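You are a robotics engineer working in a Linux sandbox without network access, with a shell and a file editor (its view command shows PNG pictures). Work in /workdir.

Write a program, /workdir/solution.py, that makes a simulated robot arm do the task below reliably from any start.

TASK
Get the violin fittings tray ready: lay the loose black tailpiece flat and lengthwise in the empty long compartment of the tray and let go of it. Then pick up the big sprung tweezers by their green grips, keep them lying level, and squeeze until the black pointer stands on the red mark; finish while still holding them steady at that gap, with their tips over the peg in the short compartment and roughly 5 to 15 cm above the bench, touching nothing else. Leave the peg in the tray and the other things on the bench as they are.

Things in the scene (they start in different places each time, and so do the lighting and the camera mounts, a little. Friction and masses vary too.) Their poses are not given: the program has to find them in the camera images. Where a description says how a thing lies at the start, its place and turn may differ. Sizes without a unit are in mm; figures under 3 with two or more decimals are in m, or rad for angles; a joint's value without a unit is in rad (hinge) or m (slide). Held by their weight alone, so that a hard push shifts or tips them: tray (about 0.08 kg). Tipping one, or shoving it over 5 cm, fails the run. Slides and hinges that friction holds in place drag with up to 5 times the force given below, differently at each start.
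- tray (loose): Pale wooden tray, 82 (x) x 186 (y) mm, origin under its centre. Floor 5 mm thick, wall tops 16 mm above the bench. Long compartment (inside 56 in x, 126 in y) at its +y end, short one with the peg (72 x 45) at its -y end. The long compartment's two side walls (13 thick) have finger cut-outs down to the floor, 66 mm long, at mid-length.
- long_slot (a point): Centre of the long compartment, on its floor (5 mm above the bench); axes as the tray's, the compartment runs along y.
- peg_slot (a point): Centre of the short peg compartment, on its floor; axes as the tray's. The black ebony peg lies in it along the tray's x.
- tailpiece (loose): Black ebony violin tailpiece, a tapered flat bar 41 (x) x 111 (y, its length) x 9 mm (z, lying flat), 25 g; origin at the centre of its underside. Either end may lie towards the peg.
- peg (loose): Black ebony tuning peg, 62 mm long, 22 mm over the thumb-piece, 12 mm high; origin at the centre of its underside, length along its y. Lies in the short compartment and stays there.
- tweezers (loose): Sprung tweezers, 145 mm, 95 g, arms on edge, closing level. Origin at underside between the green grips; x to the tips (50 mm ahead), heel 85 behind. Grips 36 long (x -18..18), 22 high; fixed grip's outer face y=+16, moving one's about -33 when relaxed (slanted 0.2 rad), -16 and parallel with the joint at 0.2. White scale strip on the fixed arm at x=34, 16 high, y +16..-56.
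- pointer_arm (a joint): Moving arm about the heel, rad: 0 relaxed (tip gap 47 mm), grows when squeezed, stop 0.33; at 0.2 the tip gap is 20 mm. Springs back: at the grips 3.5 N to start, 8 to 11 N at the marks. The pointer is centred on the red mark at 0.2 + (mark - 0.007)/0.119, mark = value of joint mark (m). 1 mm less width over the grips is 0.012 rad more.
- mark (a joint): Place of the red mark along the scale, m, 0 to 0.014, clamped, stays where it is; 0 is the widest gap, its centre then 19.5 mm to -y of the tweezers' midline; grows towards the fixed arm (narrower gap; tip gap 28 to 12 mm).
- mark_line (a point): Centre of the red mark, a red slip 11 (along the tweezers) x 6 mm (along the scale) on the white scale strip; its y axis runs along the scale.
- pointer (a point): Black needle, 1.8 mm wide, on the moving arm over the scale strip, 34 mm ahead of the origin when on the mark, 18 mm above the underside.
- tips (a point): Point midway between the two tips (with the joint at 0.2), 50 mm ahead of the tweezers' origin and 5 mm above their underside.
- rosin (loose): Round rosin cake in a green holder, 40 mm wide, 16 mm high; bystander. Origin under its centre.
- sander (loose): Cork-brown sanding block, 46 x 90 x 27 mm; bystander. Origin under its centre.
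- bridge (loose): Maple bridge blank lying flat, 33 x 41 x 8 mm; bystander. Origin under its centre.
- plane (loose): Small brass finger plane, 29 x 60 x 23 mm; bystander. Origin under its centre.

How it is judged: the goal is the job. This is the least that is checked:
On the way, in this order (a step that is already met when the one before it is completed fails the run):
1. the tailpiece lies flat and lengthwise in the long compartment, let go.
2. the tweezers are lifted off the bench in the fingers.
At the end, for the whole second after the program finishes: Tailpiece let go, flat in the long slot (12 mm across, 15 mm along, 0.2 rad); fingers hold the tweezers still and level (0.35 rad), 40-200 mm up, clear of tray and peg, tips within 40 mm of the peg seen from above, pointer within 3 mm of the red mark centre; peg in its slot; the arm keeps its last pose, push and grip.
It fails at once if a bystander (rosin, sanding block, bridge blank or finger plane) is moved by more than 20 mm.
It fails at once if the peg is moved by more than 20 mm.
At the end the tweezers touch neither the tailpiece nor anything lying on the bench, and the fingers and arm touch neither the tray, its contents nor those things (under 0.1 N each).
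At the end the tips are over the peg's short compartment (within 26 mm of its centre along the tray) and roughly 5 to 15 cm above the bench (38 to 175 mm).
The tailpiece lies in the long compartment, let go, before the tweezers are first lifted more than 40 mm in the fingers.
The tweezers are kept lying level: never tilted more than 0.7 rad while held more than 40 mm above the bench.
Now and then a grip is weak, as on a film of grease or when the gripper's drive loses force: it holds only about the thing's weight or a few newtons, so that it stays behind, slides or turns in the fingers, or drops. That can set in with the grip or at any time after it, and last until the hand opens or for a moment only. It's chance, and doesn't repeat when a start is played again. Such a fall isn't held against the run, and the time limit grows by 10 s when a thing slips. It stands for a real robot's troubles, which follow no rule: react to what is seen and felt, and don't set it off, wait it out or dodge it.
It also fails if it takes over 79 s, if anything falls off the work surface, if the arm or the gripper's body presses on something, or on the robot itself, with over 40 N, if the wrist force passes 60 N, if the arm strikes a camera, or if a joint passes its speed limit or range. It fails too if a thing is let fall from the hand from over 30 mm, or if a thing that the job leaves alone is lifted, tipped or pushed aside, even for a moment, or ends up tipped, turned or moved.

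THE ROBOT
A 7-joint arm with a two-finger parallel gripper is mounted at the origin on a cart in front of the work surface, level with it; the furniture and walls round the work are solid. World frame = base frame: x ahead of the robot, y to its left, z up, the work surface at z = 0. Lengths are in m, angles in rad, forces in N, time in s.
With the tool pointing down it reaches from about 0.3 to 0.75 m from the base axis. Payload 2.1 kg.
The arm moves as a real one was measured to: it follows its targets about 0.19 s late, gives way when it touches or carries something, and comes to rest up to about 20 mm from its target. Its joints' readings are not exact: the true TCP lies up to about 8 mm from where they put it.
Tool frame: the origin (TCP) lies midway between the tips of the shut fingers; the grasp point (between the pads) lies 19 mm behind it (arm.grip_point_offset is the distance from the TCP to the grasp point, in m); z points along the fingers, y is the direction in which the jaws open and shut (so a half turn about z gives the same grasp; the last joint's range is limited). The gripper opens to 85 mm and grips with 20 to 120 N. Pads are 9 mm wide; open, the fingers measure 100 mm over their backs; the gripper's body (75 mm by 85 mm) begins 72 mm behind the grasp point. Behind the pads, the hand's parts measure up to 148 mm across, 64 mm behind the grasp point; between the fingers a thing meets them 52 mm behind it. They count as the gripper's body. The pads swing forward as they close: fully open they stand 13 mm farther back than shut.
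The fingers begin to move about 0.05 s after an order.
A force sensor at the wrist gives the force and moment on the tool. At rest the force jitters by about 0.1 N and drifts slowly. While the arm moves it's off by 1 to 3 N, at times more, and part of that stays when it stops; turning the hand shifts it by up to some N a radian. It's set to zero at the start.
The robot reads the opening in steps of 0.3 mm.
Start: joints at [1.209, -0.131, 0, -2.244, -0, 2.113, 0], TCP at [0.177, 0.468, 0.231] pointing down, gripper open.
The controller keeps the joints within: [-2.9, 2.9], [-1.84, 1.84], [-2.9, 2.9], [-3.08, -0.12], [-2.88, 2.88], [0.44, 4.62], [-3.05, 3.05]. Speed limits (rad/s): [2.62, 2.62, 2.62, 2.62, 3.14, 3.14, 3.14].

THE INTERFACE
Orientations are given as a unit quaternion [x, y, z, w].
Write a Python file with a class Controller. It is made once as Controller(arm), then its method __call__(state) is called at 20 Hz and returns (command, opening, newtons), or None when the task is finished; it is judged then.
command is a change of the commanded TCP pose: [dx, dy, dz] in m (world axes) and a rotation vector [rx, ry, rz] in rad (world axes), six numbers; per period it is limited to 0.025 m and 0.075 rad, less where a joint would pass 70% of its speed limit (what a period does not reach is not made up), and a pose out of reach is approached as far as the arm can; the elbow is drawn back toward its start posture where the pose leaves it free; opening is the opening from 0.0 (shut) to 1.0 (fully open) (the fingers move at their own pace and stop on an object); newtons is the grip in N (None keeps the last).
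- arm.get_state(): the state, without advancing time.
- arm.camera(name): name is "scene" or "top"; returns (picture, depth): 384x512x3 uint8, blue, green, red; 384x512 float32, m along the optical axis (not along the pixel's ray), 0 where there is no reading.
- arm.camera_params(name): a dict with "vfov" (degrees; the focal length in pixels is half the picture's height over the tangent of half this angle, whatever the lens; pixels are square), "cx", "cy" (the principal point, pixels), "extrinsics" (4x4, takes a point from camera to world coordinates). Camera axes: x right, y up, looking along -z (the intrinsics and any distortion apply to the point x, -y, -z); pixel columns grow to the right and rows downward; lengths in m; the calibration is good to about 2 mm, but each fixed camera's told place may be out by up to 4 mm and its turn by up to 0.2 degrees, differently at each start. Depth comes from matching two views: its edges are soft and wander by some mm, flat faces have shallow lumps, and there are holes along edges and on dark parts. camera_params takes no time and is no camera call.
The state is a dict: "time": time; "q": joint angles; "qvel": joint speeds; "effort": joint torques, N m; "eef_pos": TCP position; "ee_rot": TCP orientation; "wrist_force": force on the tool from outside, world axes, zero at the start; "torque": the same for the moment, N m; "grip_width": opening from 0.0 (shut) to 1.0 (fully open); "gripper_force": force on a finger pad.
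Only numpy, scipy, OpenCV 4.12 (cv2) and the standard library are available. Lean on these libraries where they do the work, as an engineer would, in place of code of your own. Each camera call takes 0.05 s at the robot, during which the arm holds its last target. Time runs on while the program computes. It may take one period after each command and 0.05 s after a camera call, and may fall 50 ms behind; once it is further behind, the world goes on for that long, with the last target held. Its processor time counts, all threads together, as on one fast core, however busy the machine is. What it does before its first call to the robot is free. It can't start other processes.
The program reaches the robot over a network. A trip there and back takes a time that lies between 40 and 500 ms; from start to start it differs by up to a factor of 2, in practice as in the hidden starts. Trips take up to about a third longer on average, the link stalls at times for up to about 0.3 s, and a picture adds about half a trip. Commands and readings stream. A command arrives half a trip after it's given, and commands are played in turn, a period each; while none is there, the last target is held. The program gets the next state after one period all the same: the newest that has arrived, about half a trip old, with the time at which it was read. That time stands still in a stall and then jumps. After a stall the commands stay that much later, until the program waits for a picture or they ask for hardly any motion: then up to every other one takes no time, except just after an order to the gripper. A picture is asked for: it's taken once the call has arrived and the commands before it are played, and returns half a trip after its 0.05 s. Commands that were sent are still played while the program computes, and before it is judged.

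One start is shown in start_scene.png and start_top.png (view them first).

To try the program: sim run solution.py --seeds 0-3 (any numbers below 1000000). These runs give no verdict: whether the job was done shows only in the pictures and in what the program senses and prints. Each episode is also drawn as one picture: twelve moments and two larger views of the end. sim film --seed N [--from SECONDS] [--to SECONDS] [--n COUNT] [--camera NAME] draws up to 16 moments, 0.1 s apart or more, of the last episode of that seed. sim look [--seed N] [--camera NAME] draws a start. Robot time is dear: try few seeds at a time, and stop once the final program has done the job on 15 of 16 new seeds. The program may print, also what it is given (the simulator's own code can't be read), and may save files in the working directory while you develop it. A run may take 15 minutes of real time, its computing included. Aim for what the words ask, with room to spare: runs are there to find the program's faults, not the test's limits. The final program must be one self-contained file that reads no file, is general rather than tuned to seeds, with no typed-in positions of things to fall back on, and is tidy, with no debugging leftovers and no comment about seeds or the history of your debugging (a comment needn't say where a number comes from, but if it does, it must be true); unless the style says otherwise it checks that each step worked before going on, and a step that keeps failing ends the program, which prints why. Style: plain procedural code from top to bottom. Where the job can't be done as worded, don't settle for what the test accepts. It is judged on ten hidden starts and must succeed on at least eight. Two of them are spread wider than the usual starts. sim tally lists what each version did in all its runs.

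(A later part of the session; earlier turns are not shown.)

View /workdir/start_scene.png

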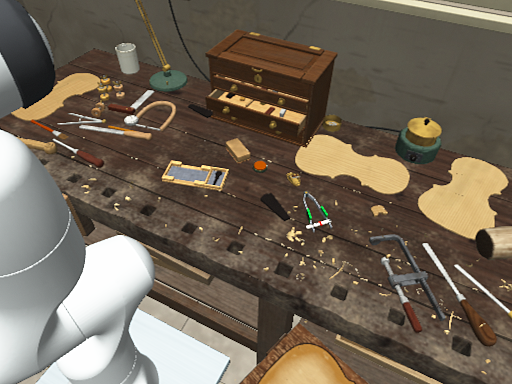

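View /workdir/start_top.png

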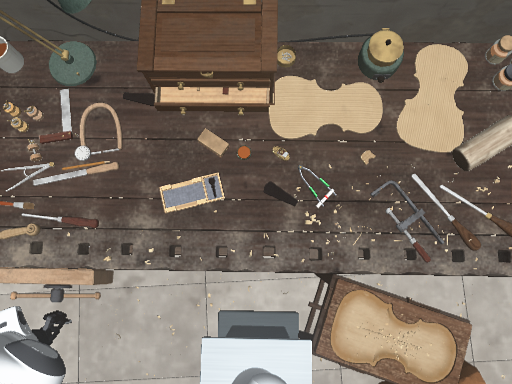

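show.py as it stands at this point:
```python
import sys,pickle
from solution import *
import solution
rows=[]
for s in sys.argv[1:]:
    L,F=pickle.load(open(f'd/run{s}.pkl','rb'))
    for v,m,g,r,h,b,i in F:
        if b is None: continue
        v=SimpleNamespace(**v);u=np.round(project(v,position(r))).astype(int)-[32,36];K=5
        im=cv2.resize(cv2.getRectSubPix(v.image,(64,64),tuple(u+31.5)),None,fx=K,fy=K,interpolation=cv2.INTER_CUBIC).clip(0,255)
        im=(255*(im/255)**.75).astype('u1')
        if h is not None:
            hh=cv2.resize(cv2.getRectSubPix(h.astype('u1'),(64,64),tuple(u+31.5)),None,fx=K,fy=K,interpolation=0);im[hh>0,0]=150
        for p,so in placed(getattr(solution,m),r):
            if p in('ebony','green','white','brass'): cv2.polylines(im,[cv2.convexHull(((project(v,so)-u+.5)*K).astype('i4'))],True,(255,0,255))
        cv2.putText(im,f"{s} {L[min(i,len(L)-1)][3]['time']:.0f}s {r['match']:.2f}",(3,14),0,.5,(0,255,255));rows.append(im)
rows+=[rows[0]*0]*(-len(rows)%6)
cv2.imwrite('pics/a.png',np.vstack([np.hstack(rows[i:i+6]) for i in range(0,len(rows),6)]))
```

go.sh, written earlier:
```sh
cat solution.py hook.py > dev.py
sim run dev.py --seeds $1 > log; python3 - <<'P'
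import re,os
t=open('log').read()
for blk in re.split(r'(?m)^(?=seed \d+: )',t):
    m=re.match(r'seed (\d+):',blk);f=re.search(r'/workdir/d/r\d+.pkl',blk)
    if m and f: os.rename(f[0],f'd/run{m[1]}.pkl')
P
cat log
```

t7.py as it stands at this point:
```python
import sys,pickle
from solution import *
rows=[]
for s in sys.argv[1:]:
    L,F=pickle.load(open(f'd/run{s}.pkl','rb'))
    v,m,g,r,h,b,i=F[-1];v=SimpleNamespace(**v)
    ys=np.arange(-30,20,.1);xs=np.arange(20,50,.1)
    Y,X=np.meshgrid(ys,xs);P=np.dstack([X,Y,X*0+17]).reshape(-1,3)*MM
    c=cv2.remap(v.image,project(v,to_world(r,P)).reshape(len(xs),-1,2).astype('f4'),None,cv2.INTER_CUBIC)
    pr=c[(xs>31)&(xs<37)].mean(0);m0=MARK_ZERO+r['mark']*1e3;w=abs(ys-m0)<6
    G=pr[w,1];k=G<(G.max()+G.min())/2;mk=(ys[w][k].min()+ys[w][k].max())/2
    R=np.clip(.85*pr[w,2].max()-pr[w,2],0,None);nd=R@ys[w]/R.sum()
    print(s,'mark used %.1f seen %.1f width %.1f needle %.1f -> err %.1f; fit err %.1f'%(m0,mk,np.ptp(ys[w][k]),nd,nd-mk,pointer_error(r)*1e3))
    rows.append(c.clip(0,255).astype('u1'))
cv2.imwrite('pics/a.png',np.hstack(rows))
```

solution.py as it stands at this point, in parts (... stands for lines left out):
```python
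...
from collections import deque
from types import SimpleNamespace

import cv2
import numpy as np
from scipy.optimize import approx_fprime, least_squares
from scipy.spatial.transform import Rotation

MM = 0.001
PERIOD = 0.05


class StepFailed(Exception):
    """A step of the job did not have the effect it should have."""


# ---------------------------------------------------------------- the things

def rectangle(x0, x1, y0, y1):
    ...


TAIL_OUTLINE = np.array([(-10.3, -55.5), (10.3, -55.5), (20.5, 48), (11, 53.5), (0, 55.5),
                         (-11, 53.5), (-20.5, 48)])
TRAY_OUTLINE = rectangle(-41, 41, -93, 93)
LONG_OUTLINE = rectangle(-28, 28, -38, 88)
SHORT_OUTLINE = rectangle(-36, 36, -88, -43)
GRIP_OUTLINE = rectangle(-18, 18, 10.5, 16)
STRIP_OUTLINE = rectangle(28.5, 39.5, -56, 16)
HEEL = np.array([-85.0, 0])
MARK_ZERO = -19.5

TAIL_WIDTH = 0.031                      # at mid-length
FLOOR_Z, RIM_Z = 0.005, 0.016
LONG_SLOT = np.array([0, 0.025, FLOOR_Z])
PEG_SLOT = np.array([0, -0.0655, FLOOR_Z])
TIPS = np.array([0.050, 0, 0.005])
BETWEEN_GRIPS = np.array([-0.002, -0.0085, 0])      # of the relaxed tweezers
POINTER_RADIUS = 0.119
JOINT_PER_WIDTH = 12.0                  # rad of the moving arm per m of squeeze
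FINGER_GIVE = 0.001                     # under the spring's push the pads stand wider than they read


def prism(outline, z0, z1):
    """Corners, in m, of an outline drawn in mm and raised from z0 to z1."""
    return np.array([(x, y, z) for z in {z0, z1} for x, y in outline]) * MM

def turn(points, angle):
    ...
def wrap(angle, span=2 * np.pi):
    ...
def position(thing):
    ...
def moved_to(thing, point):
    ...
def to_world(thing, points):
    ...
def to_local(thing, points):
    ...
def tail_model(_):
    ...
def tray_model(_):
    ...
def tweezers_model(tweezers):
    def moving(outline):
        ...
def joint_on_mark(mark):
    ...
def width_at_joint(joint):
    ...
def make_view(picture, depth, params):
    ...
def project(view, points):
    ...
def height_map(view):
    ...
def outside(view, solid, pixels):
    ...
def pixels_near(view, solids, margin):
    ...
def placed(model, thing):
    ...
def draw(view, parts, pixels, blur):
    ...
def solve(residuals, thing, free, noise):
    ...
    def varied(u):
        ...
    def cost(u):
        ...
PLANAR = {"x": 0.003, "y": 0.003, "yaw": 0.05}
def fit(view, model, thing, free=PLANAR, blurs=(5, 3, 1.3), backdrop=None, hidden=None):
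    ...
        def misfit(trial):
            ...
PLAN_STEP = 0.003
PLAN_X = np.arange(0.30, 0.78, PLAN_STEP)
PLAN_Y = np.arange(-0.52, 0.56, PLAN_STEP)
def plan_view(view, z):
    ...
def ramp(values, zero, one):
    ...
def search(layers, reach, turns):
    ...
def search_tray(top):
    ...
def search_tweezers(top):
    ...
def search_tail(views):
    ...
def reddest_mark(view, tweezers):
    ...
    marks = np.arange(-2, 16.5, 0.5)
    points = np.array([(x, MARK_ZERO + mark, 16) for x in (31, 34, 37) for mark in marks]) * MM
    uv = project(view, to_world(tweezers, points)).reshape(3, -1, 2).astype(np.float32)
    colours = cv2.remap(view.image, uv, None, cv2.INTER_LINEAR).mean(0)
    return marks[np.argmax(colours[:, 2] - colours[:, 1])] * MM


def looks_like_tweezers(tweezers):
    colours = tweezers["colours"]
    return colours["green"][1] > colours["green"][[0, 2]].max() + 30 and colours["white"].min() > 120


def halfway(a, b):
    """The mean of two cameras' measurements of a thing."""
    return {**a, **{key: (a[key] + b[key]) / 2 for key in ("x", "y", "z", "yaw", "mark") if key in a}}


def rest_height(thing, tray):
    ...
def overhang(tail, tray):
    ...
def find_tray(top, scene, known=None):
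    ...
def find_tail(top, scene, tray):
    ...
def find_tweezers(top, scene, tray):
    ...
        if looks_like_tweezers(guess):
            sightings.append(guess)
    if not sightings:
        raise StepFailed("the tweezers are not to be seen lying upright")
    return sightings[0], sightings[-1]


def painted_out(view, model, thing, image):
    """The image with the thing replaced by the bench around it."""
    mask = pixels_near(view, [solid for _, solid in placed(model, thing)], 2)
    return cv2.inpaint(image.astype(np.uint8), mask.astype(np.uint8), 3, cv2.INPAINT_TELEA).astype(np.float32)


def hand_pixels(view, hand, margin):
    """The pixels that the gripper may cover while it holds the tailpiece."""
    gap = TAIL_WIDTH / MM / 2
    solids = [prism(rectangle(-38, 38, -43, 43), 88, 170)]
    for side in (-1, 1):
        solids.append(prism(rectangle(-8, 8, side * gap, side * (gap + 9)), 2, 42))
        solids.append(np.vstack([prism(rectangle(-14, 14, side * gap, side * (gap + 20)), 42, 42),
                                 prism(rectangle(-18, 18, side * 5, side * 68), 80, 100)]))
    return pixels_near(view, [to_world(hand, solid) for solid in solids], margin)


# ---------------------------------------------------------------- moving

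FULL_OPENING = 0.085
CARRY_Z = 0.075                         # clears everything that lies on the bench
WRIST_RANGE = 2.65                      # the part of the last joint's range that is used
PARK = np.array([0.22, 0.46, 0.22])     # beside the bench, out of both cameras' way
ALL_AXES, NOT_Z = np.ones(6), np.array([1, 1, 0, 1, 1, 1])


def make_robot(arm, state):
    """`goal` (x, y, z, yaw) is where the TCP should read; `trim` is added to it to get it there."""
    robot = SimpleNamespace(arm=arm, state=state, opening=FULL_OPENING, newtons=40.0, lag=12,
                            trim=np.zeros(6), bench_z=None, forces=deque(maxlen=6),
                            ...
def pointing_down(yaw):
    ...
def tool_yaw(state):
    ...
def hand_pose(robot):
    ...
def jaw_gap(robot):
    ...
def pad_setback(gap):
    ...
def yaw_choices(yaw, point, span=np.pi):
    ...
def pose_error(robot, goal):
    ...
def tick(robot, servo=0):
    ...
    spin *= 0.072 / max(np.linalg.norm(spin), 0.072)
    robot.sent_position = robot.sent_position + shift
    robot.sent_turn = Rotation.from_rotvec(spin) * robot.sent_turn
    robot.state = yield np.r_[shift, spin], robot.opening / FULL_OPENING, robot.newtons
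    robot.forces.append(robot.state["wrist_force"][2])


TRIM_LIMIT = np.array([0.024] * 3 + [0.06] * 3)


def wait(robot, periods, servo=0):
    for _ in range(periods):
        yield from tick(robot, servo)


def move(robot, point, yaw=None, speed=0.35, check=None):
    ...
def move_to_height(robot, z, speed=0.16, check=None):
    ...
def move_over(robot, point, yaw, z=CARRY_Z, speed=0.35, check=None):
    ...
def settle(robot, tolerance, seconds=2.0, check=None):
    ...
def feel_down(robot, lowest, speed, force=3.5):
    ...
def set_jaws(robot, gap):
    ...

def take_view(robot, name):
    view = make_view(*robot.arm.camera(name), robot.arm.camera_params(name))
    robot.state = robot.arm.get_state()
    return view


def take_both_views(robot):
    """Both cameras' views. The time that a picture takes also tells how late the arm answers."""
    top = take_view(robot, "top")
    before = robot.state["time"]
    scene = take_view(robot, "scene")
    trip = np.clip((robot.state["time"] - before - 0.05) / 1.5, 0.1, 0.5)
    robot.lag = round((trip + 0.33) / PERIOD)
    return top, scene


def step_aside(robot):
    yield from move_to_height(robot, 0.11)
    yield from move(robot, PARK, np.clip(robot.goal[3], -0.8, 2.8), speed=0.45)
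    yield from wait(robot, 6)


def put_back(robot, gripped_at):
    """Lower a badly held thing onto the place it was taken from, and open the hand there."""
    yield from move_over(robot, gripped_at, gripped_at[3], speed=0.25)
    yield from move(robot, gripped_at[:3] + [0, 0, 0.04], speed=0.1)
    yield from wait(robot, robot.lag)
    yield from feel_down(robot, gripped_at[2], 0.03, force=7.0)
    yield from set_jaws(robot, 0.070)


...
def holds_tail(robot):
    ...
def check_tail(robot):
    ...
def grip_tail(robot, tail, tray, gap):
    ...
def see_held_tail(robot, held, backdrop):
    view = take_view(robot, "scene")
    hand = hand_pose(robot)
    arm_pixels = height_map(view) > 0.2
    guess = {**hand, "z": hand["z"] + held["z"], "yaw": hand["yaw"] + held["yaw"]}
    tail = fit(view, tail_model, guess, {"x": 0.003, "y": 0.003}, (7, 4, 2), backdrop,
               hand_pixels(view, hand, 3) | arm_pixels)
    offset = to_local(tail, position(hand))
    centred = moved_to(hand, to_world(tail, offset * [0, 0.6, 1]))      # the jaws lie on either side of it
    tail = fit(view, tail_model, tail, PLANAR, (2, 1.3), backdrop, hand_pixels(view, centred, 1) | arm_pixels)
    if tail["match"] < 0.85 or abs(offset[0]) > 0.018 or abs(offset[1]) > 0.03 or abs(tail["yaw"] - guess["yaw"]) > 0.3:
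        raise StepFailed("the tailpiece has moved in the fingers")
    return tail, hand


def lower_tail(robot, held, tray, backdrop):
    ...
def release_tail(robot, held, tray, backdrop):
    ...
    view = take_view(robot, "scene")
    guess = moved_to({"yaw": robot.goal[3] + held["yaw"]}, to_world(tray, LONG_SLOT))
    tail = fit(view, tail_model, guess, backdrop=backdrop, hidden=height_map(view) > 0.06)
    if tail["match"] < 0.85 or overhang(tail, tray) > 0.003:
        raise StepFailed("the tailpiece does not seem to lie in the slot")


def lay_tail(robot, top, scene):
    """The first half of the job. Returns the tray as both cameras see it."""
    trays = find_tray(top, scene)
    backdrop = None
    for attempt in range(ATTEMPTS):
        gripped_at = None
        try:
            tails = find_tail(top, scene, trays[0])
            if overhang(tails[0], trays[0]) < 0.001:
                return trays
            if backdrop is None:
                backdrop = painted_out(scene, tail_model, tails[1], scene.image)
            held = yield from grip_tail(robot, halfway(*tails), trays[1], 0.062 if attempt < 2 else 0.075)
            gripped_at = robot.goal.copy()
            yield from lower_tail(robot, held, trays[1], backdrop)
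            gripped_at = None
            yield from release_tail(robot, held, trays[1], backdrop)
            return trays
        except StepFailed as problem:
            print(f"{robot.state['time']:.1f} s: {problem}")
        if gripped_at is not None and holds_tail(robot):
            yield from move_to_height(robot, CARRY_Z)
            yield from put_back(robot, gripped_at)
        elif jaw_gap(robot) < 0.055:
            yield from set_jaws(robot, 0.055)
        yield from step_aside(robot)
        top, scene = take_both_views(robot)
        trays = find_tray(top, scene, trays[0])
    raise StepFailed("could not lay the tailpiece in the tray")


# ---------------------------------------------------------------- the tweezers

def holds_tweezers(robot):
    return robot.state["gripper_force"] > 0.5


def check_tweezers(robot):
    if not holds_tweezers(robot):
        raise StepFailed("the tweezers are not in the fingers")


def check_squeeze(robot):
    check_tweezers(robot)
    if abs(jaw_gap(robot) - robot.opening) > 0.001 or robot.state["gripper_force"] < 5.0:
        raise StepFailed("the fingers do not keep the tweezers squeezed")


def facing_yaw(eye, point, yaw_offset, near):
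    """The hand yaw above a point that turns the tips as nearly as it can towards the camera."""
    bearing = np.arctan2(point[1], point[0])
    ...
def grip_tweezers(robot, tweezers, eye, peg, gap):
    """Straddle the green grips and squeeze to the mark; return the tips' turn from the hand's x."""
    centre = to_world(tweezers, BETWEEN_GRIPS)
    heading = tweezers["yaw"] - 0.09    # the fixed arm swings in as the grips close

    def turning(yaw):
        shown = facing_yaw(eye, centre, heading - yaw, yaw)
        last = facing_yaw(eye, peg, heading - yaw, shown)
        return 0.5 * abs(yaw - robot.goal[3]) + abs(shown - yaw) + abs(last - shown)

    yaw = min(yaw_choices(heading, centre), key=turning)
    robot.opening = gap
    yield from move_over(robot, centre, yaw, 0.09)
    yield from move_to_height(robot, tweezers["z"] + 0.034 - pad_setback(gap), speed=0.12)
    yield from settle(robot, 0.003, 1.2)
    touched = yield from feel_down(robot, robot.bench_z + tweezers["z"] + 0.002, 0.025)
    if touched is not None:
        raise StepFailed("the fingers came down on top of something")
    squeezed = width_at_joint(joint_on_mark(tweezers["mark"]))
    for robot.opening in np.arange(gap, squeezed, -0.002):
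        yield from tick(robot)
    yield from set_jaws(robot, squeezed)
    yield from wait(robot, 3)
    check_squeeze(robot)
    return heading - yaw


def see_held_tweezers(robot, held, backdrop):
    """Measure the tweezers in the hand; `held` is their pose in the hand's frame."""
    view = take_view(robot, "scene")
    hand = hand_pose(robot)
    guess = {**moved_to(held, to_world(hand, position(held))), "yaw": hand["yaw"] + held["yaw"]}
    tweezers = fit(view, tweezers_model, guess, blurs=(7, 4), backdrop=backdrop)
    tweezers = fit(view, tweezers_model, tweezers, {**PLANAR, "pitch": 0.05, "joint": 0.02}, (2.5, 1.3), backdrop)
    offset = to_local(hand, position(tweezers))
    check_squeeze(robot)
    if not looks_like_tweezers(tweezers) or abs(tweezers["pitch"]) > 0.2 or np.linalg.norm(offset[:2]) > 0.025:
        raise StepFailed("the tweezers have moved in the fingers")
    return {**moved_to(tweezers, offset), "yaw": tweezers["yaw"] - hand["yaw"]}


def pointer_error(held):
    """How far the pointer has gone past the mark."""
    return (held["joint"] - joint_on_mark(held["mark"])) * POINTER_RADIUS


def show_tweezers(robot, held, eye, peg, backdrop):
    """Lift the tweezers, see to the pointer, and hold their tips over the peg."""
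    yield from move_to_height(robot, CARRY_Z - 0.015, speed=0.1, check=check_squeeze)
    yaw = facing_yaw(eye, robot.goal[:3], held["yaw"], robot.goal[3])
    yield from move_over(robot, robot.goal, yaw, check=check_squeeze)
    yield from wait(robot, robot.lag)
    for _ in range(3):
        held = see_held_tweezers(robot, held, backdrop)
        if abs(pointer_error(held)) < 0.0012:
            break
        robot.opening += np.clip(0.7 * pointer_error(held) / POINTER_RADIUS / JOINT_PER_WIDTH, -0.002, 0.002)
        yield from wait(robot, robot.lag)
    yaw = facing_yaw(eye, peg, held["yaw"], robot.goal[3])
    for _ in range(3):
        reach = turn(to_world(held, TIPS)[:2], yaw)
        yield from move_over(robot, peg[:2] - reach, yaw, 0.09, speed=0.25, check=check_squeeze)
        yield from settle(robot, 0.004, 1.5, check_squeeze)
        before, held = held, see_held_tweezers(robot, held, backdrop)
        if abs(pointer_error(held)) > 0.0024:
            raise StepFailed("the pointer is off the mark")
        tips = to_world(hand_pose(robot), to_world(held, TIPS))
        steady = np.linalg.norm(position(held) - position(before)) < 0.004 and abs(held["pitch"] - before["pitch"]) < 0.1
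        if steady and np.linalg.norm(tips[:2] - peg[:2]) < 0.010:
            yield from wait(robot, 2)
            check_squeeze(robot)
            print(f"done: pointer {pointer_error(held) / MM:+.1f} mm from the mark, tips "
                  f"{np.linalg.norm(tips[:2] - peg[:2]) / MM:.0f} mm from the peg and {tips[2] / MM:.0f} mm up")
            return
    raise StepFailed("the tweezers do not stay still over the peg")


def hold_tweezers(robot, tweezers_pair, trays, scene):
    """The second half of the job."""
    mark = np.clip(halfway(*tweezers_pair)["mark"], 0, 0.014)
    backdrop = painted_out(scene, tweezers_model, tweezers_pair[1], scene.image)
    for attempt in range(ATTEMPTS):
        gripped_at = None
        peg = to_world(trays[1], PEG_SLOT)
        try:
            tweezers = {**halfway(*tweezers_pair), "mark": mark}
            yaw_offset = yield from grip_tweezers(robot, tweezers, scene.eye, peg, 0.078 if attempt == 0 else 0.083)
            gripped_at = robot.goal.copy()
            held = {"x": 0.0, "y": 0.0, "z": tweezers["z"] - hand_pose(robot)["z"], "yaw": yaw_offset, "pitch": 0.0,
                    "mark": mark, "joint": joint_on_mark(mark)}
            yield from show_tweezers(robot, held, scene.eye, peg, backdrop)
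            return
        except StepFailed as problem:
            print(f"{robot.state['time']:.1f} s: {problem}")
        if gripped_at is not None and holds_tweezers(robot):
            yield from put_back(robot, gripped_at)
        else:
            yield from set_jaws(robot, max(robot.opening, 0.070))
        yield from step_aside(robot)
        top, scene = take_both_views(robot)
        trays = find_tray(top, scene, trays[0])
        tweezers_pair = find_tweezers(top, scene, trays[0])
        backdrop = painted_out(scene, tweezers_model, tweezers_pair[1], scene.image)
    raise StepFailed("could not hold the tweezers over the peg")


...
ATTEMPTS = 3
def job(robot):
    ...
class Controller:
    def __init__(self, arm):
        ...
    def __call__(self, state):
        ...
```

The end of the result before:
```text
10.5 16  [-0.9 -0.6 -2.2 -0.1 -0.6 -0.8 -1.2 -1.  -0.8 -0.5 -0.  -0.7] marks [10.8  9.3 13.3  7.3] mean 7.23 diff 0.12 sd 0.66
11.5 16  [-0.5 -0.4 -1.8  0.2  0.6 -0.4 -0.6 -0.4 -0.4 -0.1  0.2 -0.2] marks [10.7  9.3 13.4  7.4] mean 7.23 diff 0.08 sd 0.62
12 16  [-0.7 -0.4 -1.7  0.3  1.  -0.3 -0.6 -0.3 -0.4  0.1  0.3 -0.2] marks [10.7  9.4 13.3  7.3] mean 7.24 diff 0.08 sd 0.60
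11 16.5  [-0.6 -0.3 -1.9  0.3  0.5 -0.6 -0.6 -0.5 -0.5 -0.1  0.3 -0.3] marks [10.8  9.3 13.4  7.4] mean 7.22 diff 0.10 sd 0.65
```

```bash
cd /workdir; python3 - <<'E'
s=open('solution.py').read()
def rep(a,b):
    global s
    assert s.count(a)==1,a
    s=s.replace(a,b)
rep('rectangle(-18, 18, 10.5, 16)','rectangle(-18, 18, 12, 16)')
rep('FINGER_GIVE = 0.001 ','FINGER_GIVE = 0.0007')
a=s.index('def take_both_views');b=s.index('def put_back')
s=s[:a]+'''def survey(robot, bench):
    """Take both cameras' clear views of the bench and find the tray in them.

    The time that a picture takes also tells how late the arm answers."""
    bench.top = take_view(robot, "top")
    before = robot.state["time"]
    bench.scene = take_view(robot, "scene")
    trip = np.clip((robot.state["time"] - before - 0.05) / 1.5, 0.1, 0.5)
    robot.lag = round((trip + 0.33) / PERIOD)
    bench.tray_from_top, bench.tray = find_tray(bench.top, bench.scene, bench.tray_from_top)


def look_again(robot, bench):
    yield from move_to_height(robot, 0.11)
    yield from move(robot, PARK, np.clip(robot.goal[3], -0.8, 2.8), speed=0.45)
    yield from wait(robot, 6)
    survey(robot, bench)


'''+s[b:]
a=s.index('def lay_tail');b=s.index('# ---------------------------------------------------------------- the tweezers')
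s=s[:a]+'''def lay_tail(robot, bench):
    """The first half of the job."""
    backdrop = None
    for attempt in range(ATTEMPTS):
        gripped_at = None
        try:
            from_top, from_scene = find_tail(bench.top, bench.scene, bench.tray_from_top)
            if overhang(from_top, bench.tray_from_top) < 0.001:
                return
            if backdrop is None:
                backdrop = painted_out(bench.scene, tail_model, from_scene)
            gap = 0.062 if attempt < 2 else 0.075
            held = yield from grip_tail(robot, halfway(from_top, from_scene), bench.tray, gap)
            gripped_at = robot.goal.copy()
            yield from lower_tail(robot, held, bench.tray, backdrop)
            gripped_at = None
            yield from release_tail(robot, held, bench.tray, backdrop)
            return
        except StepFailed as problem:
            print(f"{robot.state['time']:.1f} s: {problem}")
        if gripped_at is not None and holds_tail(robot):
            yield from move_to_height(robot, CARRY_Z)
            yield from put_back(robot, gripped_at)
        elif jaw_gap(robot) < 0.055:
            yield from set_jaws(robot, 0.055)
        yield from look_again(robot, bench)
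    raise StepFailed("could not lay the tailpiece in the tray")


'''+s[b:]
a=s.index('def hold_tweezers');b=s.index('class Controller')
s=s[:a]+'''def hold_tweezers(robot, bench):
    """The second half of the job."""
    marks = []
    for attempt in range(ATTEMPTS):
        gripped_at = None
        try:
            from_top, from_scene = find_tweezers(bench.top, bench.scene, bench.tray_from_top)
            marks += [from_top["mark"], from_scene["mark"]]
            mark = np.clip(np.median(marks), 0, 0.014)
            tweezers = {**halfway(from_top, from_scene), "mark": mark}
            backdrop = painted_out(bench.scene, tweezers_model, from_scene)
            peg = to_world(bench.tray, PEG_SLOT)
            gap = 0.078 if attempt < 2 else FULL_OPENING
            held = yield from grip_tweezers(robot, tweezers, bench.scene.eye, peg, gap)
            gripped_at = robot.goal.copy()
            yield from show_tweezers(robot, held, bench.scene.eye, peg, backdrop)
            return
        except StepFailed as problem:
            print(f"{robot.state['time']:.1f} s: {problem}")
        if gripped_at is not None and holds_tweezers(robot):
            yield from put_back(robot, gripped_at)
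        else:
            yield from set_jaws(robot, max(robot.opening, 0.070))
        yield from look_again(robot, bench)
    raise StepFailed("could not hold the tweezers over the peg")


# ---------------------------------------------------------------- the job

def job(robot):
    bench = SimpleNamespace(tray_from_top=None)
    try:
        survey(robot, bench)
        yield from lay_tail(robot, bench)
        yield from hold_tweezers(robot, bench)
    except StepFailed as problem:
        print(f"giving up: {problem}")


'''+s[b:]
rep('PERIOD = 0.05\n','PERIOD = 0.05\nATTEMPTS = 4\n')
rep('''def painted_out(view, model, thing, image):
    """The image with''','''def painted_out(view, model, thing):
    """The picture with''')
rep('cv2.inpaint(image.astype','cv2.inpaint(view.image.astype')
rep('''    check_squeeze(robot)
    return heading - yaw
''','''    check_squeeze(robot)
    return {"x": 0.0, "y": 0.0, "z": tweezers["z"] - hand_pose(robot)["z"], "yaw": heading - yaw, "pitch": 0.0,
            "mark": tweezers["mark"], "joint": joint_on_mark(tweezers["mark"])}
''')
rep("return the tips' turn from the hand's x.","return the tweezers in the hand's frame.")
rep('''def show_tweezers(''','''def correct_squeeze(robot, held):
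    """Take up most of the pointer error that was seen, staying near the gap that the mark implies."""
    implied = width_at_joint(joint_on_mark(held["mark"]))
    wanted = robot.opening + 0.7 * pointer_error(held) / POINTER_RADIUS / JOINT_PER_WIDTH
    robot.opening = np.clip(wanted, implied - 0.002, implied + 0.002)
    yield from wait(robot, robot.lag)


def show_tweezers(''')
rep('''        robot.opening += np.clip(0.7 * pointer_error(held) / POINTER_RADIUS / JOINT_PER_WIDTH, -0.002, 0.002)
        yield from wait(robot, robot.lag)
''','''        yield from correct_squeeze(robot, held)
''')
rep('''        if abs(pointer_error(held)) > 0.0024:
            raise StepFailed("the pointer is off the mark")
''','')
rep('''        if steady and np.linalg.norm(tips''','''        if abs(pointer_error(held)) > 0.0018:
            yield from correct_squeeze(robot, held)
        elif steady and np.linalg.norm(tips''')
rep('"the tweezers do not stay still over the peg"','"the tweezers do not come to rest over the peg with the pointer on the mark"')
rep('''

TRIM_LIMIT = np.array([0.024] * 3 + [0.06] * 3)
''','')
rep('ALL_AXES, NOT_Z =','TRIM_LIMIT = np.array([0.024] * 3 + [0.06] * 3)\nALL_AXES, NOT_Z =')
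rep('''for key in ("x", "y", "z", "yaw", "mark") if key in a}}''','''for key in ("x", "y", "yaw")}}''')
open('solution.py','w').write(s)
E
sed -i 's/CLOSE=True/CLOSE=False/' hook.py; bash go.sh 6-15 | grep -v drawn
```

```text
seed 6: ran (39.24 s, 1.3 s of it while the program computed)
  peaks (forces smoothed over 0.04 s; joint_speed as a share of its limit): {'wrist_N': 13.29, 'joint_speed': 0.52}
  printed:
      t 9.0 grip_tail touch -4.0 bench None err [ 0.5 -0.2  0.  -0.5  1.2 -1.4] lag 12
      fit tail_model match 0.98 d [ 0.4 -0.3  0. ] dyaw -0.021  over -0.2
      t 19.8 lower_tail touch 7.2 bench 2.3 err [ 1.9  0.9  0.  -1.1  0.5 -2.4] lag 12
      fit tail_model match 0.99 d [-1.2 -1.   0. ] dyaw -0.009  over -5.9
      t 29.0 grip_tweezers touch None bench 2.3 err [-0.9 -1.  -2.1 -5.2 -0.2  1. ] lag 12
      fit tweezers_model match 0.85 d [0.5 0.6 0. ] dyaw -0.001 pitch 0.018 ptr -0.4 mark 3.1 
      fit tweezers_model match 0.81 d [ 0.1 -0.4  0. ] dyaw 0.002 pitch 0.007 ptr -0.3 mark 3.1 
    done: pointer -0.3 mm from the mark, tips 2 mm from the peg and 91 mm up
      width 34.5 force 9.0 /workdir/d/r1716.pkl
seed 7: ran (42.97 s, 1.23 s of it while the program computed)
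  peaks (forces smoothed over 0.04 s; joint_speed as a share of its limit): {'wrist_N': 14.23, 'joint_speed': 0.42}
  printed:
      t 8.5 grip_tail touch -3.6 bench None err [ 0.5  0.7  0.   1.1  1.  -7.3] lag 11
      fit tail_model match 0.99 d [ 0.8 -0.3  0. ] dyaw -0.027  over -3.7
      t 17.5 lower_tail touch 7.3 bench 2.7 err [-0.5 -0.4  0.  -1.3  0.6  0.2] lag 11
      fit tail_model match 0.98 d [1.4 0.4 0. ] dyaw -0.009  over -6.9
      t 29.3 grip_tweezers touch None bench 2.7 err [-0.5  0.2 -1.9 -0.1 -0.5  0.7] lag 11
      fit tweezers_model match 0.84 d [0.6 0.7 0. ] dyaw 0.011 pitch 0.007 ptr -0.2 mark 11.1 
      fit tweezers_model match 0.85 d [ 0.  -0.5  0. ] dyaw 0.004 pitch -0.001 ptr -0.4 mark 11.1 
    done: pointer -0.4 mm from the mark, tips 2 mm from the peg and 89 mm up
      width 28.8 force 9.9 /workdir/d/r1717.pkl
seed 8: ran (43.78 s, 1.3 s of it while the program computed)
  peaks (forces smoothed over 0.04 s; joint_speed as a share of its limit): {'wrist_N': 12.73, 'joint_speed': 0.42}
  printed:
      t 9.3 grip_tail touch -3.3 bench None err [ 0.   0.4  0.   2.1 -0.2  2.3] lag 11
      fit tail_model match 0.98 d [-0. -0.  0.] dyaw -0.007  over -5.4
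      t 19.6 lower_tail touch 7.4 bench 3.0 err [-0.  -0.2  0.  -0.6 -0.4 -0.1] lag 11
      fit tail_model match 0.99 d [ 0.8 -0.2  0. ] dyaw -0.004  over -6.6
      t 30.4 grip_tweezers touch None bench 3.0 err [-0.3 -0.9 -1.9 -5.7  1.   1.4] lag 11
      fit tweezers_model match 0.87 d [-0.5 -0.1  0. ] dyaw -0.005 pitch -0.011 ptr -0.2 mark 8.4 
      fit tweezers_model match 0.75 d [-0.7 -0.9  0. ] dyaw -0.009 pitch -0.030 ptr 0.1 mark 8.4 
    done: pointer +0.1 mm from the mark, tips 2 mm from the peg and 90 mm up
      width 30.5 force 10.1 /workdir/d/r1722.pkl
seed 9: ran (41.43 s, 1.3 s of it while the program computed)
  peaks (forces smoothed over 0.04 s; joint_speed as a share of its limit): {'wrist_N': 15.65, 'joint_speed': 0.51}
  printed:
      t 9.4 grip_tail touch -3.7 bench None err [  0.6   0.9   0.    1.    0.4 -11.9] lag 12
      fit tail_model match 0.99 d [-0.1 -0.1  0. ] dyaw 0.012  over 0.4
      t 19.4 lower_tail touch 7.4 bench 2.6 err [-0.1 -0.2  0.  -1.5 -0.9 -1.5] lag 12
      fit tail_model match 0.98 d [ 0.7 -0.2  0. ] dyaw 0.003  over -7.2
      t 29.1 grip_tweezers touch None bench 2.6 err [ 0.8 -0.8 -2.2 -5.8 -0.4 -0.6] lag 12
      fit tweezers_model match 0.85 d [0.5 0.6 0. ] dyaw 0.009 pitch 0.011 ptr -0.2 mark 9.6 
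      fit tweezers_model match 0.88 d [0.3 0.4 0. ] dyaw -0.002 pitch 0.018 ptr -0.2 mark 9.6 
    done: pointer -0.2 mm from the mark, tips 3 mm from the peg and 90 mm up
      width 29.8 force 9.1 /workdir/d/r1721.pkl
seed 10: ran (42.38 s, 1.31 s of it while the program computed)
  peaks (forces smoothed over 0.04 s; joint_speed as a share of its limit): {'wrist_N': 8.97, 'joint_speed': 0.4}
  printed:
      t 8.6 grip_tail touch -2.9 bench None err [-0.4  0.2  0.   1.8  1.   2.2] lag 12
      fit tail_model match 1.00 d [-1.3  0.2  0. ] dyaw 0.035  over -1.0
      t 17.2 lower_tail touch 7.1 bench 3.4 err [-0.1 -0.   0.  -0.8  2.4 -0.1] lag 12
      fit tail_model match 1.00 d [ 0.8 -0.9  0. ] dyaw 0.004  over -6.9
      t 28.6 grip_tweezers touch None bench 3.4 err [-1.2  0.8 -2.   1.  -0.1  0.3] lag 12
      fit tweezers_model match 0.78 d [0.8 3.8 0. ] dyaw 0.045 pitch -0.011 ptr -0.1 mark 10.2 
      fit tweezers_model match 0.86 d [1.3 0.5 0. ] dyaw 0.010 pitch 0.004 ptr -0.7 mark 10.2 
    done: pointer -0.7 mm from the mark, tips 8 mm from the peg and 89 mm up
      width 29.4 force 9.3 /workdir/d/r1749.pkl
seed 11: ran (42.78 s, 1.38 s of it while the program computed)
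  peaks (forces smoothed over 0.04 s; joint_speed as a share of its limit): {'wrist_N': 9.4, 'joint_speed': 0.42}
  printed:
      t 8.8 grip_tail touch -2.6 bench None err [0.  0.2 0.  0.8 0.1 0.1] lag 10
      fit tail_model match 0.99 d [-0.6  0.4  0. ] dyaw 0.029  over 6.7
      t 17.4 lower_tail touch 7.4 bench 3.7 err [-0.2 -0.2  0.   0.1  0.5  2.7] lag 10
      fit tail_model match 0.96 d [-0.5 -2.5  0. ] dyaw 0.028  over -4.9
      t 27.9 grip_tweezers touch None bench 3.7 err [-0.3  0.3 -1.9  0.1  0.   0. ] lag 10
      fit tweezers_model match 0.78 d [-4.6 -0.   0. ] dyaw 0.029 pitch 0.030 ptr 0.3 mark 6.9 
      fit tweezers_model match 0.81 d [-1.   0.5  0. ] dyaw 0.013 pitch 0.014 ptr 0.1 mark 6.9 
    done: pointer +0.1 mm from the mark, tips 2 mm from the peg and 89 mm up
      width 31.5 force 10.2 /workdir/d/r1752.pkl
seed 12: ran (38.94 s, 1.35 s of it while the program computed)
  peaks (forces smoothed over 0.04 s; joint_speed as a share of its limit): {'wrist_N': 9.63, 'joint_speed': 0.35}
  printed:
      t 8.5 grip_tail touch -3.1 bench None err [-0.5  0.3  0.   1.9  0.5  2.3] lag 10
      fit tail_model match 1.00 d [ 0.4 -0.   0. ] dyaw -0.016  over 1.0
      t 17.3 lower_tail touch 7.6 bench 3.2 err [-0.5 -0.3  0.  -0.8  0.9  0.3] lag 10
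      fit tail_model match 0.99 d [1.2 0.4 0. ] dyaw -0.002  over -5.7
      t 27.4 grip_tweezers touch None bench 3.2 err [-0.4  0.4 -1.7 -0.4 -0.2 -5.7] lag 10
      fit tweezers_model match 0.82 d [-0.5  0.5  0. ] dyaw -0.008 pitch -0.010 ptr 0.5 mark 13.7 
      fit tweezers_model match 0.80 d [0.7 0.4 0. ] dyaw 0.002 pitch -0.005 ptr -0.1 mark 13.7 
    done: pointer -0.1 mm from the mark, tips 2 mm from the peg and 91 mm up
      width 27.1 force 10.9 /workdir/d/r1755.pkl
seed 13: ran (42.18 s, 1.28 s of it while the program computed)
  peaks (forces smoothed over 0.04 s; joint_speed as a share of its limit): {'wrist_N': 9.46, 'joint_speed': 0.42}
  printed:
      t 9.1 grip_tail touch -3.1 bench None err [-0.3  0.4  0.   2.   0.7  2. ] lag 13
      fit tail_model match 1.00 d [ 0.1 -0.3  0. ] dyaw -0.018  over -3.6
      t 18.4 lower_tail touch 7.3 bench 3.2 err [ 0.  -0.2  0.  -1.   0.  -0. ] lag 13
      fit tail_model match 0.99 d [ 2.1 -0.1  0. ] dyaw 0.002  over -6.3
      t 28.7 grip_tweezers touch None bench 3.2 err [-1.   0.8 -2.9  2.9  1.7 -0.3] lag 13
      fit tweezers_model match 0.83 d [0.1 0.1 0. ] dyaw 0.008 pitch -0.009 ptr 0.1 mark 1.7 
      fit tweezers_model match 0.78 d [-0.1 -0.1  0. ] dyaw 0.007 pitch -0.021 ptr 0.5 mark 1.7 
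    done: pointer +0.5 mm from the mark, tips 2 mm from the peg and 87 mm up
      width 35.2 force 7.8 /workdir/d/r1773.pkl
seed 14: stopped at 79.00 s: out of time (79.0 s, 2.65 s of it while the program computed)
  peaks (forces smoothed over 0.04 s; joint_speed as a share of its limit): {'wrist_N': 10.31, 'joint_speed': 0.49}
  printed:
      t 8.6 grip_tail touch -3.2 bench None err [0.2 0.1 0.  1.1 1.4 1. ] lag 12
      fit tail_model match 0.96 d [ 0.6 -0.1  0. ] dyaw -0.046  over -4.5
      t 17.4 lower_tail touch 7.8 bench 3.1 err [-0.5  0.1  0.  -0.3  1.2  1.8] lag 12
      fit tail_model match 1.00 d [ 1.7 -0.3  0. ] dyaw -0.041  over -6.1
      t 29.4 grip_tweezers touch None bench 3.1 err [ -0.2   1.   -2.7  -1.4   0.4 -13.9] lag 12
      fit tweezers_model match 0.62 d [-1.8  2.3  0. ] dyaw -0.002 pitch -0.099 ptr 4.1 mark 9.0 
    35.0 s: the tweezers have moved in the fingers
      t 39.8 put_back touch 8.3 bench 3.1 err [ 1.8 -0.1  0.   6.  -3.4 -3. ] lag 12
      t 54.7 grip_tweezers touch None bench 3.1 err [  0.1   0.8  -2.7  -1.6   0.7 -15.7] lag 12
      fit tweezers_model match 0.64 d [2.2 2.1 0. ] dyaw -0.023 pitch 0.001 ptr 1.9 mark 8.8 
    60.3 s: the tweezers have moved in the fingers
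      t 65.2 put_back touch 8.4 bench 3.1 err [ 2.   0.1  0.   4.3 -2.  -1. ] lag 12
      width 84.9 force 0.0 /workdir/d/r1784.pkl
seed 15: ran (41.75 s, 1.32 s of it while the program computed)
  peaks (forces smoothed over 0.04 s; joint_speed as a share of its limit): {'wrist_N': 10.74, 'joint_speed': 0.5}
  printed:
      t 9.2 grip_tail touch -3.1 bench None err [0.3 0.2 0.  0.9 0.8 0.8] lag 12
      fit tail_model match 0.99 d [-0.5  0.1  0. ] dyaw 0.017  over 2.7
      t 18.4 lower_tail touch 7.8 bench 3.2 err [ 0.3  0.5  0.   2.1 -1.3  0.2] lag 12
      fit tail_model match 0.97 d [ 3.  -1.3  0. ] dyaw -0.013  over -5.7
      t 29.3 grip_tweezers touch None bench 3.2 err [-0.3 -1.1 -2.3 -5.6  0.8  4.7] lag 12
      fit tweezers_model match 0.83 d [-0.4  0.1  0. ] dyaw 0.003 pitch -0.016 ptr 0.3 mark 3.7 
      fit tweezers_model match 0.88 d [0.7 0.8 0. ] dyaw -0.003 pitch 0.006 ptr 0.3 mark 3.7 
    done: pointer +0.3 mm from the mark, tips 1 mm from the peg and 91 mm up
      width 33.8 force 7.8 /workdir/d/r1785.pkl
10 run
```

```bash
cd /workdir; python3 show.py 14 10 11 8; python3 - <<'E'
import pickle
L,F=pickle.load(open('d/run14.pkl','rb'))
for f in F:
    if f[5] is not None and 'tweez' in f[1]: print(f[3])
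E
```

View /workdir/pics/a.png

```text
{'x': np.float64(0.41783337603828313), 'y': np.float64(-0.30794538444304104), 'z': np.float64(0.05986659777290849), 'yaw': np.float64(3.12328237737821), 'pitch': np.float64(-0.09882496263935121), 'mark': np.float64(0.009016440246513244), 'joint': np.float64(0.25125247333745016), 'colours': {'steel': array([29.39509219, 29.9303016 , 29.79139076]), 'steel top': array([43.29358965, 50.44738377, 59.49210409]), 'brass': array([30.36011055, 31.23169759, 30.86929547]), 'grip': array([ 71.86377366,  89.88678938, 108.0296895 ]), 'white': array([205.19774954, 216.74627089, 214.91698444]), 'red': array([239.46769256, 248.21468339, 244.39149682]), 'needle': array([211.24922056, 221.79133892, 211.29336058]), 'green': array([ 97.18622066, 108.04193453, 116.90764502])}, 'match': np.float64(0.6163141993957704)}
{'x': np.float64(0.4190847919202505), 'y': np.float64(-0.30550185380346795), 'z': np.float64(0.059718306994785336), 'yaw': np.float64(3.1221098987739078), 'pitch': np.float64(0.0009415160476438089), 'mark': np.float64(0.008773929653129616), 'joint': np.float64(0.23093855711971428), 'colours': {'steel': array([28.46253541, 29.64243088, 28.92332908]), 'steel top': array([37.6954717 , 43.29446364, 49.99531999]), 'brass': array([31.47837438, 30.53057055, 30.93471491]), 'grip': array([ 79.38270142,  99.09399034, 118.18165814]), 'white': array([206.51878422, 217.90124062, 213.51896203]), 'red': array([209.89408191, 221.40952531, 241.78619697]), 'needle': array([144.40497758, 158.4371946 , 135.03229815]), 'green': array([81.00762213, 84.40182575, 95.54252083])}, 'match': np.float64(0.6352941176470588)}
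```

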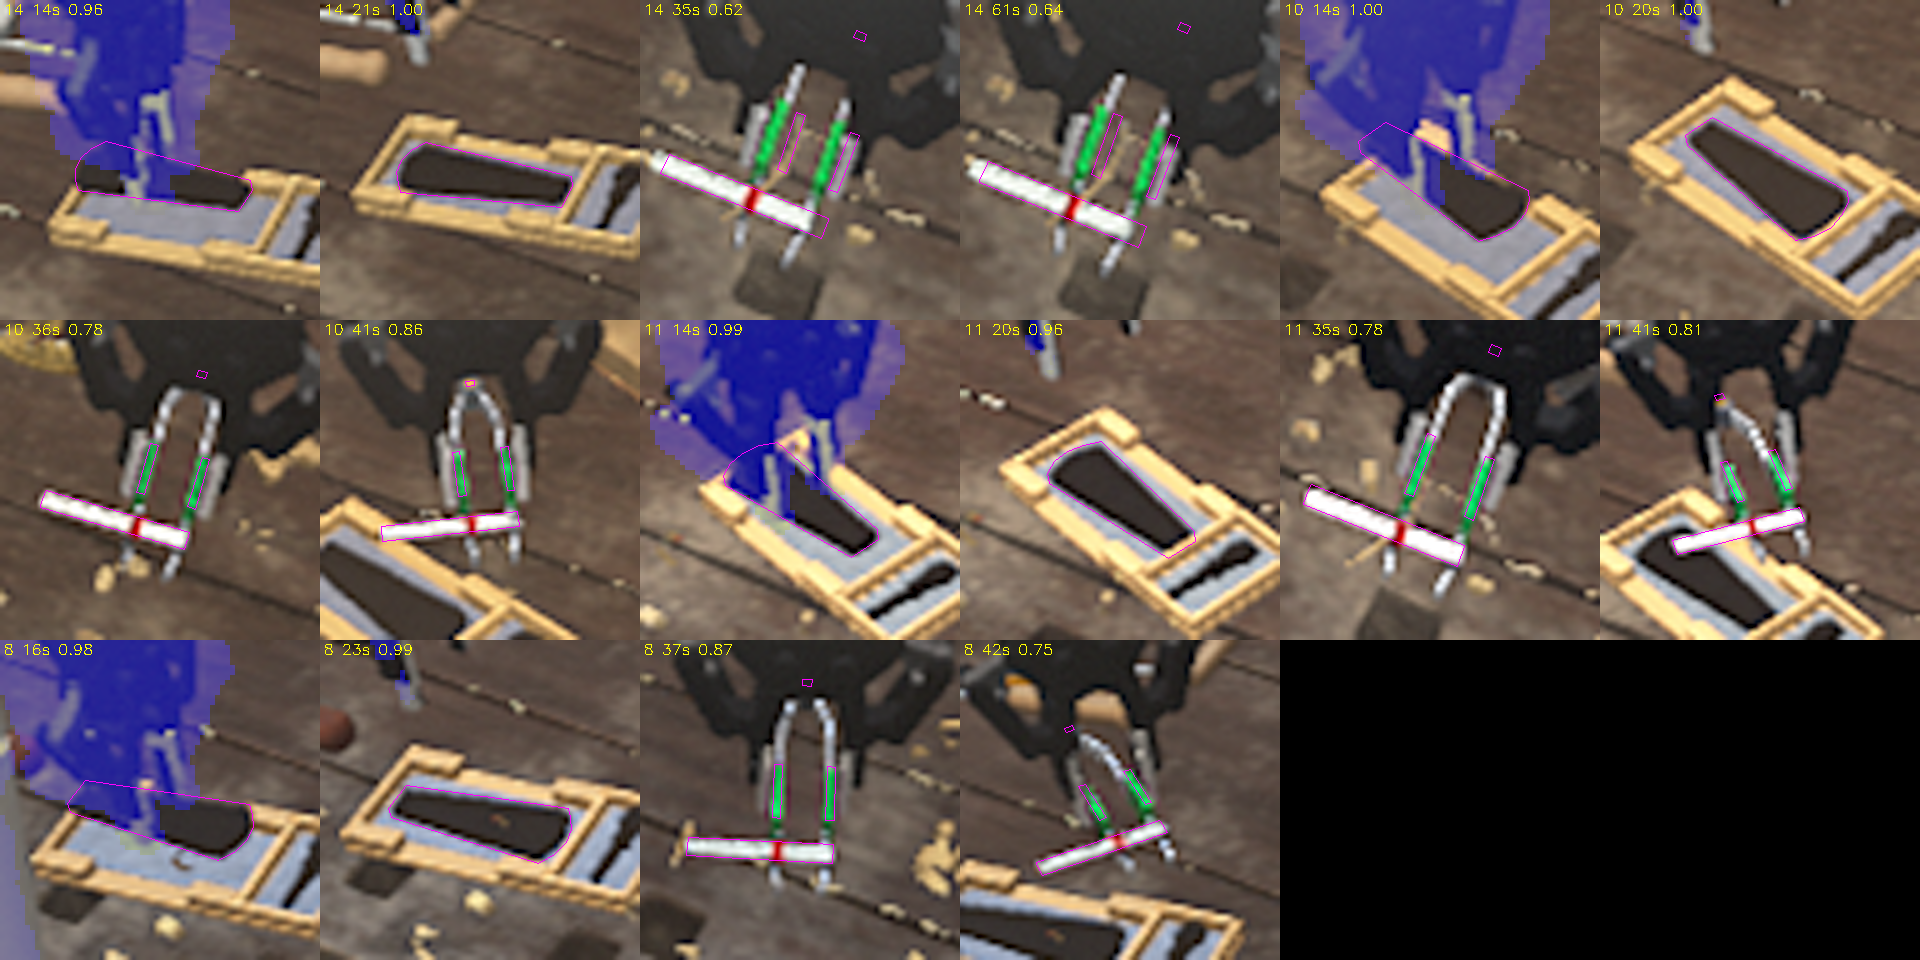

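```bash
cd /workdir; python3 - <<'E'
s=open('solution.py').read()
def rep(a,b):
    global s
    assert s.count(a)==1,a
    s=s.replace(a,b)
rep('''def looks_like_tweezers(''','''def search_held_tweezers(view, guess):
    """Shift a guess, by up to 24 mm each way, to where the green grips and the white strip are."""
    blue, green, red = cv2.split(view.image)
    spread = 85 * (0.2 - guess["joint"])
    cues = [(ramp(green - np.maximum(blue, red), 10, 90),
             [(x, y, 22) for x in range(-16, 17, 4) for y in (14, -14 - spread)]),
            (ramp(np.minimum(blue, red), 140, 220), [(34, y, 16) for y in range(-53, 14, 4)])]
    shifts = np.mgrid[-24:25:1.5, -24:25:1.5, 0:1].reshape(3, -1).T * MM
    score = 0
    for feature, points in cues:
        uv = project(view, to_world(guess, np.array(points) * MM) + shifts[:, None]).astype(np.float32)
        score = score + cv2.remap(feature, uv, None, cv2.INTER_LINEAR).mean(1)
    return moved_to(guess, position(guess) + shifts[np.argmax(score)])


def fit_held_tweezers(view, guess, backdrop):
    tweezers = search_held_tweezers(view, guess)
    strip = pixels_near(view, [to_world(tweezers, prism(STRIP_OUTLINE, 16, 16))], 1)
    black_hand = (view.image.max(2) < 0.5 * np.median(view.image.max(2))) & ~strip
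    tweezers = fit(view, tweezers_model, tweezers, PLANAR, (3,), backdrop, black_hand)
    return fit(view, tweezers_model, tweezers, {**PLANAR, "pitch": 0.05, "joint": 0.02}, (2, 1.3), backdrop, black_hand)


def looks_like_tweezers(''')
rep('''    tweezers = fit(view, tweezers_model, guess, blurs=(7, 4), backdrop=backdrop)
    tweezers = fit(view, tweezers_model, tweezers, {**PLANAR, "pitch": 0.05, "joint": 0.02}, (2.5, 1.3), backdrop)
''','''    tweezers = fit_held_tweezers(view, guess, backdrop)
''')
a=s.index('    arm_pixels = height_map');b=s.index('    if tail["match"] < 0.85 or abs(offset[0])')
s=s[:a]+'''    guess = {**hand, "z": hand["z"] + held["z"], "yaw": hand["yaw"] + held["yaw"]}
    tail = fit_held_tail(view, guess, hand, backdrop)
    offset = to_local(tail, position(hand))
'''+s[b:]
rep('''for solid in solids], margin)

''','''for solid in solids], margin) | (height_map(view) > 0.2)


def fit_held_tail(view, guess, hand, backdrop):
    """Find its place with a generous mask for the hand, and then its turn with a close one."""
    tail = fit(view, tail_model, guess, {"x": 0.003, "y": 0.003}, (7, 5, 3, 2), backdrop, hand_pixels(view, hand, 3))
    astride = moved_to(hand, to_world(tail, to_local(tail, position(hand)) * [0, 0.6, 1]))
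    return fit(view, tail_model, tail, PLANAR, (2, 1.3), backdrop, hand_pixels(view, astride, 1))

''')
rep('that the gripper may cover','that the gripper or the arm may cover')
open('solution.py','w').write(s)
E
cat > t9.py <<'E'
import sys,pickle,glob,time
from solution import *
np.set_printoptions(precision=1,suppress=True,linewidth=220)
rng=np.random.default_rng(0)
for s in range(2,16):
    L,F=pickle.load(open(f'd/run{s}.pkl','rb'))
    for v,m,g,r,h,b,i in F:
        if b is None: continue
        v=SimpleNamespace(**v);out=[]
        if m=='tweezers_model':
            r=dict(r,joint=joint_on_mark(r['mark']),pitch=0)
            for k in range(6):
                a=k*np.pi/3;q=fit_held_tweezers(v,dict(r,x=r['x']+.013*np.cos(a),y=r['y']+.013*np.sin(a),yaw=r['yaw']+rng.normal()*.05),b)
                out.append([(q['x']-r['x'])*1e3,(q['y']-r['y'])*1e3,q['pitch']*100,pointer_error(q)*1e3,looks_like_tweezers(q)])
        elif r['z']>.015:
            for k in range(8):
                a=k*np.pi/4;g=dict(r,x=r['x']+.013*np.cos(a),y=r['y']+.013*np.sin(a),yaw=r['yaw']+rng.normal()*.04)
                q=fit_held_tail(v,g,dict(g,yaw=r['yaw']+np.pi/2),b)
                out.append([(q['x']-r['x'])*1e3,(q['y']-r['y'])*1e3,(q['yaw']-r['yaw'])*100,q['match']*100])
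        else: continue
        print(s,m[:4],np.mean(out,0),np.ptp(np.array(out,float),axis=0),np.min(out,0)[-1])
E
OMP_NUM_THREADS=1 python3 t9.py
```

```text
2 tail [ 0.4 -0.1 -1.1 99.2] [1.4 0.6 4.9 0.6] 98.80239520958084
2 twee [ 0.2  0.6  2.  -0.1  1. ] [0.2 0.1 0.5 0.1 0. ] 1.0
2 twee [-0.2 -0.  -0.3  0.   1. ] [0.  0.  0.1 0.2 0. ] 1.0
2 twee [-0.3  0.1  0.6 -0.4  1. ] [0.5 0.2 0.5 0.3 0. ] 1.0
3 tail [ 0.  -0.   0.  98.8] [0.2 0.1 0.4 1.5] 97.86096256684492
3 twee [ 0.   0.2 -1.1  0.4  1. ] [0.  0.  0.1 0.1 0. ] 1.0
3 twee [ 0.1  0.3 -2.4  0.9  1. ] [0.2 0.2 0.3 0.1 0. ] 1.0
3 twee [ 0.9  0.5 -1.  -0.1  1. ] [0.3 0.1 0.9 0.1 0. ] 1.0
4 tail [-0.9  0.2  2.8 99.6] [3.1 0.7 7.9 0.8] 99.2248062015504
4 twee [-0.1  0.3  3.5  0.3  1. ] [0.4 0.1 0.7 0.3 0. ] 1.0
4 twee [-1.2 -0.4 -1.1 -0.1  1. ] [0.3 0.2 0.7 0.1 0. ] 1.0
4 twee [-0.3  0.2 -0.  -0.1  1. ] [0.7 0.2 0.7 0.1 0. ] 1.0
5 tail [ 0.1  0.1 -0.1 99.6] [0.2 0.2 0.2 1.3] 98.68421052631578
5 twee [-0.4  0.1  1.4  0.5  1. ] [0.9 0.4 1.5 0.4 0. ] 1.0
5 twee [-0.1  0.   0.3  0.5  1. ] [0.1 0.  0.  0.  0. ] 1.0
5 twee [ 0.3  0.2 -0.  -0.   1. ] [0.5 0.1 0.5 0.1 0. ] 1.0
6 tail [-0.2  0.   0.5 98.1] [0.4 0.1 1.1 1. ] 97.58064516129032
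6 twee [ 0.3  0.3  2.5 -0.3  1. ] [0.3 0.2 0.6 0.1 0. ] 1.0
6 twee [-0.  -0.   0.1 -0.2  1. ] [0.1 0.1 0.2 0.1 0. ] 1.0
7 tail [-0.4  0.1  0.7 98.6] [0.6 0.1 1.  1.7] 97.5609756097561
7 twee [-0.1  0.1  0.1  0.   1. ] [0.1 0.  0.1 0.  0. ] 1.0
7 twee [-0.2 -0.1 -0.5  0.2  1. ] [0.1 0.1 0.3 0.2 0. ] 1.0
8 tail [ 0.   0.   0.  97.9] [0.1 0.  0.5 1.8] 96.55172413793103
8 twee [ 0.3  0.1 -0.7 -0.3  1. ] [0.3 0.1 0.5 0.6 0. ] 1.0
8 twee [ 0.  -0.4 -3.6  0.1  1. ] [0.2 0.6 0.8 0.3 0. ] 1.0
9 tail [-0.  -0.   0.2 97.7] [0.2 0.1 0.3 1.6] 96.68508287292818
9 twee [ 0.3  0.2  1.8 -0.2  1. ] [0.5 0.4 1.2 0.2 0. ] 1.0
9 twee [-0.5 -0.4  0.7 -0.1  1. ] [0.1 0.  0.1 0.  0. ] 1.0
10 tail [ 0.1 -0.1 -0.5 99.9] [2.5 0.3 6.8 0.6] 99.43820224719101
10 twee [ 0.7  0.4 -0.2 -0.3  1. ] [0.2 0.  0.4 0.2 0. ] 1.0
10 twee [ 0.1  0.1  0.4 -0.6  1. ] [0.1 0.  0.1 0.2 0. ] 1.0
11 tail [ 0.2 -0.1 -0.4 98.9] [2.5 0.9 6.  2.2] 97.76119402985076
11 twee [-1.6 -0.2 -0.3 -0.3  1. ] [0.2 0.  0.3 0.1 0. ] 1.0
11 twee [-0.5 -0.2  0.4  0.   1. ] [0.1 0.6 0.7 0.2 0. ] 1.0
12 tail [ -0.1   0.    0.2 100. ] [1.5 0.1 3.5 0. ] 100.0
12 twee [-0.3  0.  -2.1  0.2  1. ] [1.1 0.1 2.2 0.4 0. ] 1.0
12 twee [ 0.1  0.1 -0.3 -0.2  1. ] [0.2 0.3 0.3 0.2 0. ] 1.0
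13 tail [-0.  -0.  -0.1 99.4] [0.4 0.1 0.7 1.3] 98.68421052631578
13 twee [ 0.2  0.1 -0.6  0.2  1. ] [0.1 0.  0.2 0.1 0. ] 1.0
13 twee [ 0.1  0.5 -1.6  0.7  1. ] [0.2 0.6 0.7 0.4 0. ] 1.0
14 tail [ 0.1  0.  -0.1 95.4] [0.1 0.1 0.3 3.1] 93.98496240601504
14 twee [ 1.3  6.5 -8.4 -0.2  1. ] [0.3 0.  0.7 0.  0. ] 1.0
14 twee [-2.3  5.8 -7.8 -0.   1. ] [0.2 0.  0.4 0.1 0. ] 1.0
15 tail [ 0.4 -0.1 -1.9 99.4] [2.8 0.6 8.8 1.2] 98.81656804733728
15 twee [0.8 0.3 0.  0.4 1. ] [0.3 0.3 0.7 0.1 0. ] 1.0
15 twee [ 0.  -0.   0.6  0.2  1. ] [0.1 0.  0.1 0.2 0. ] 1.0
```

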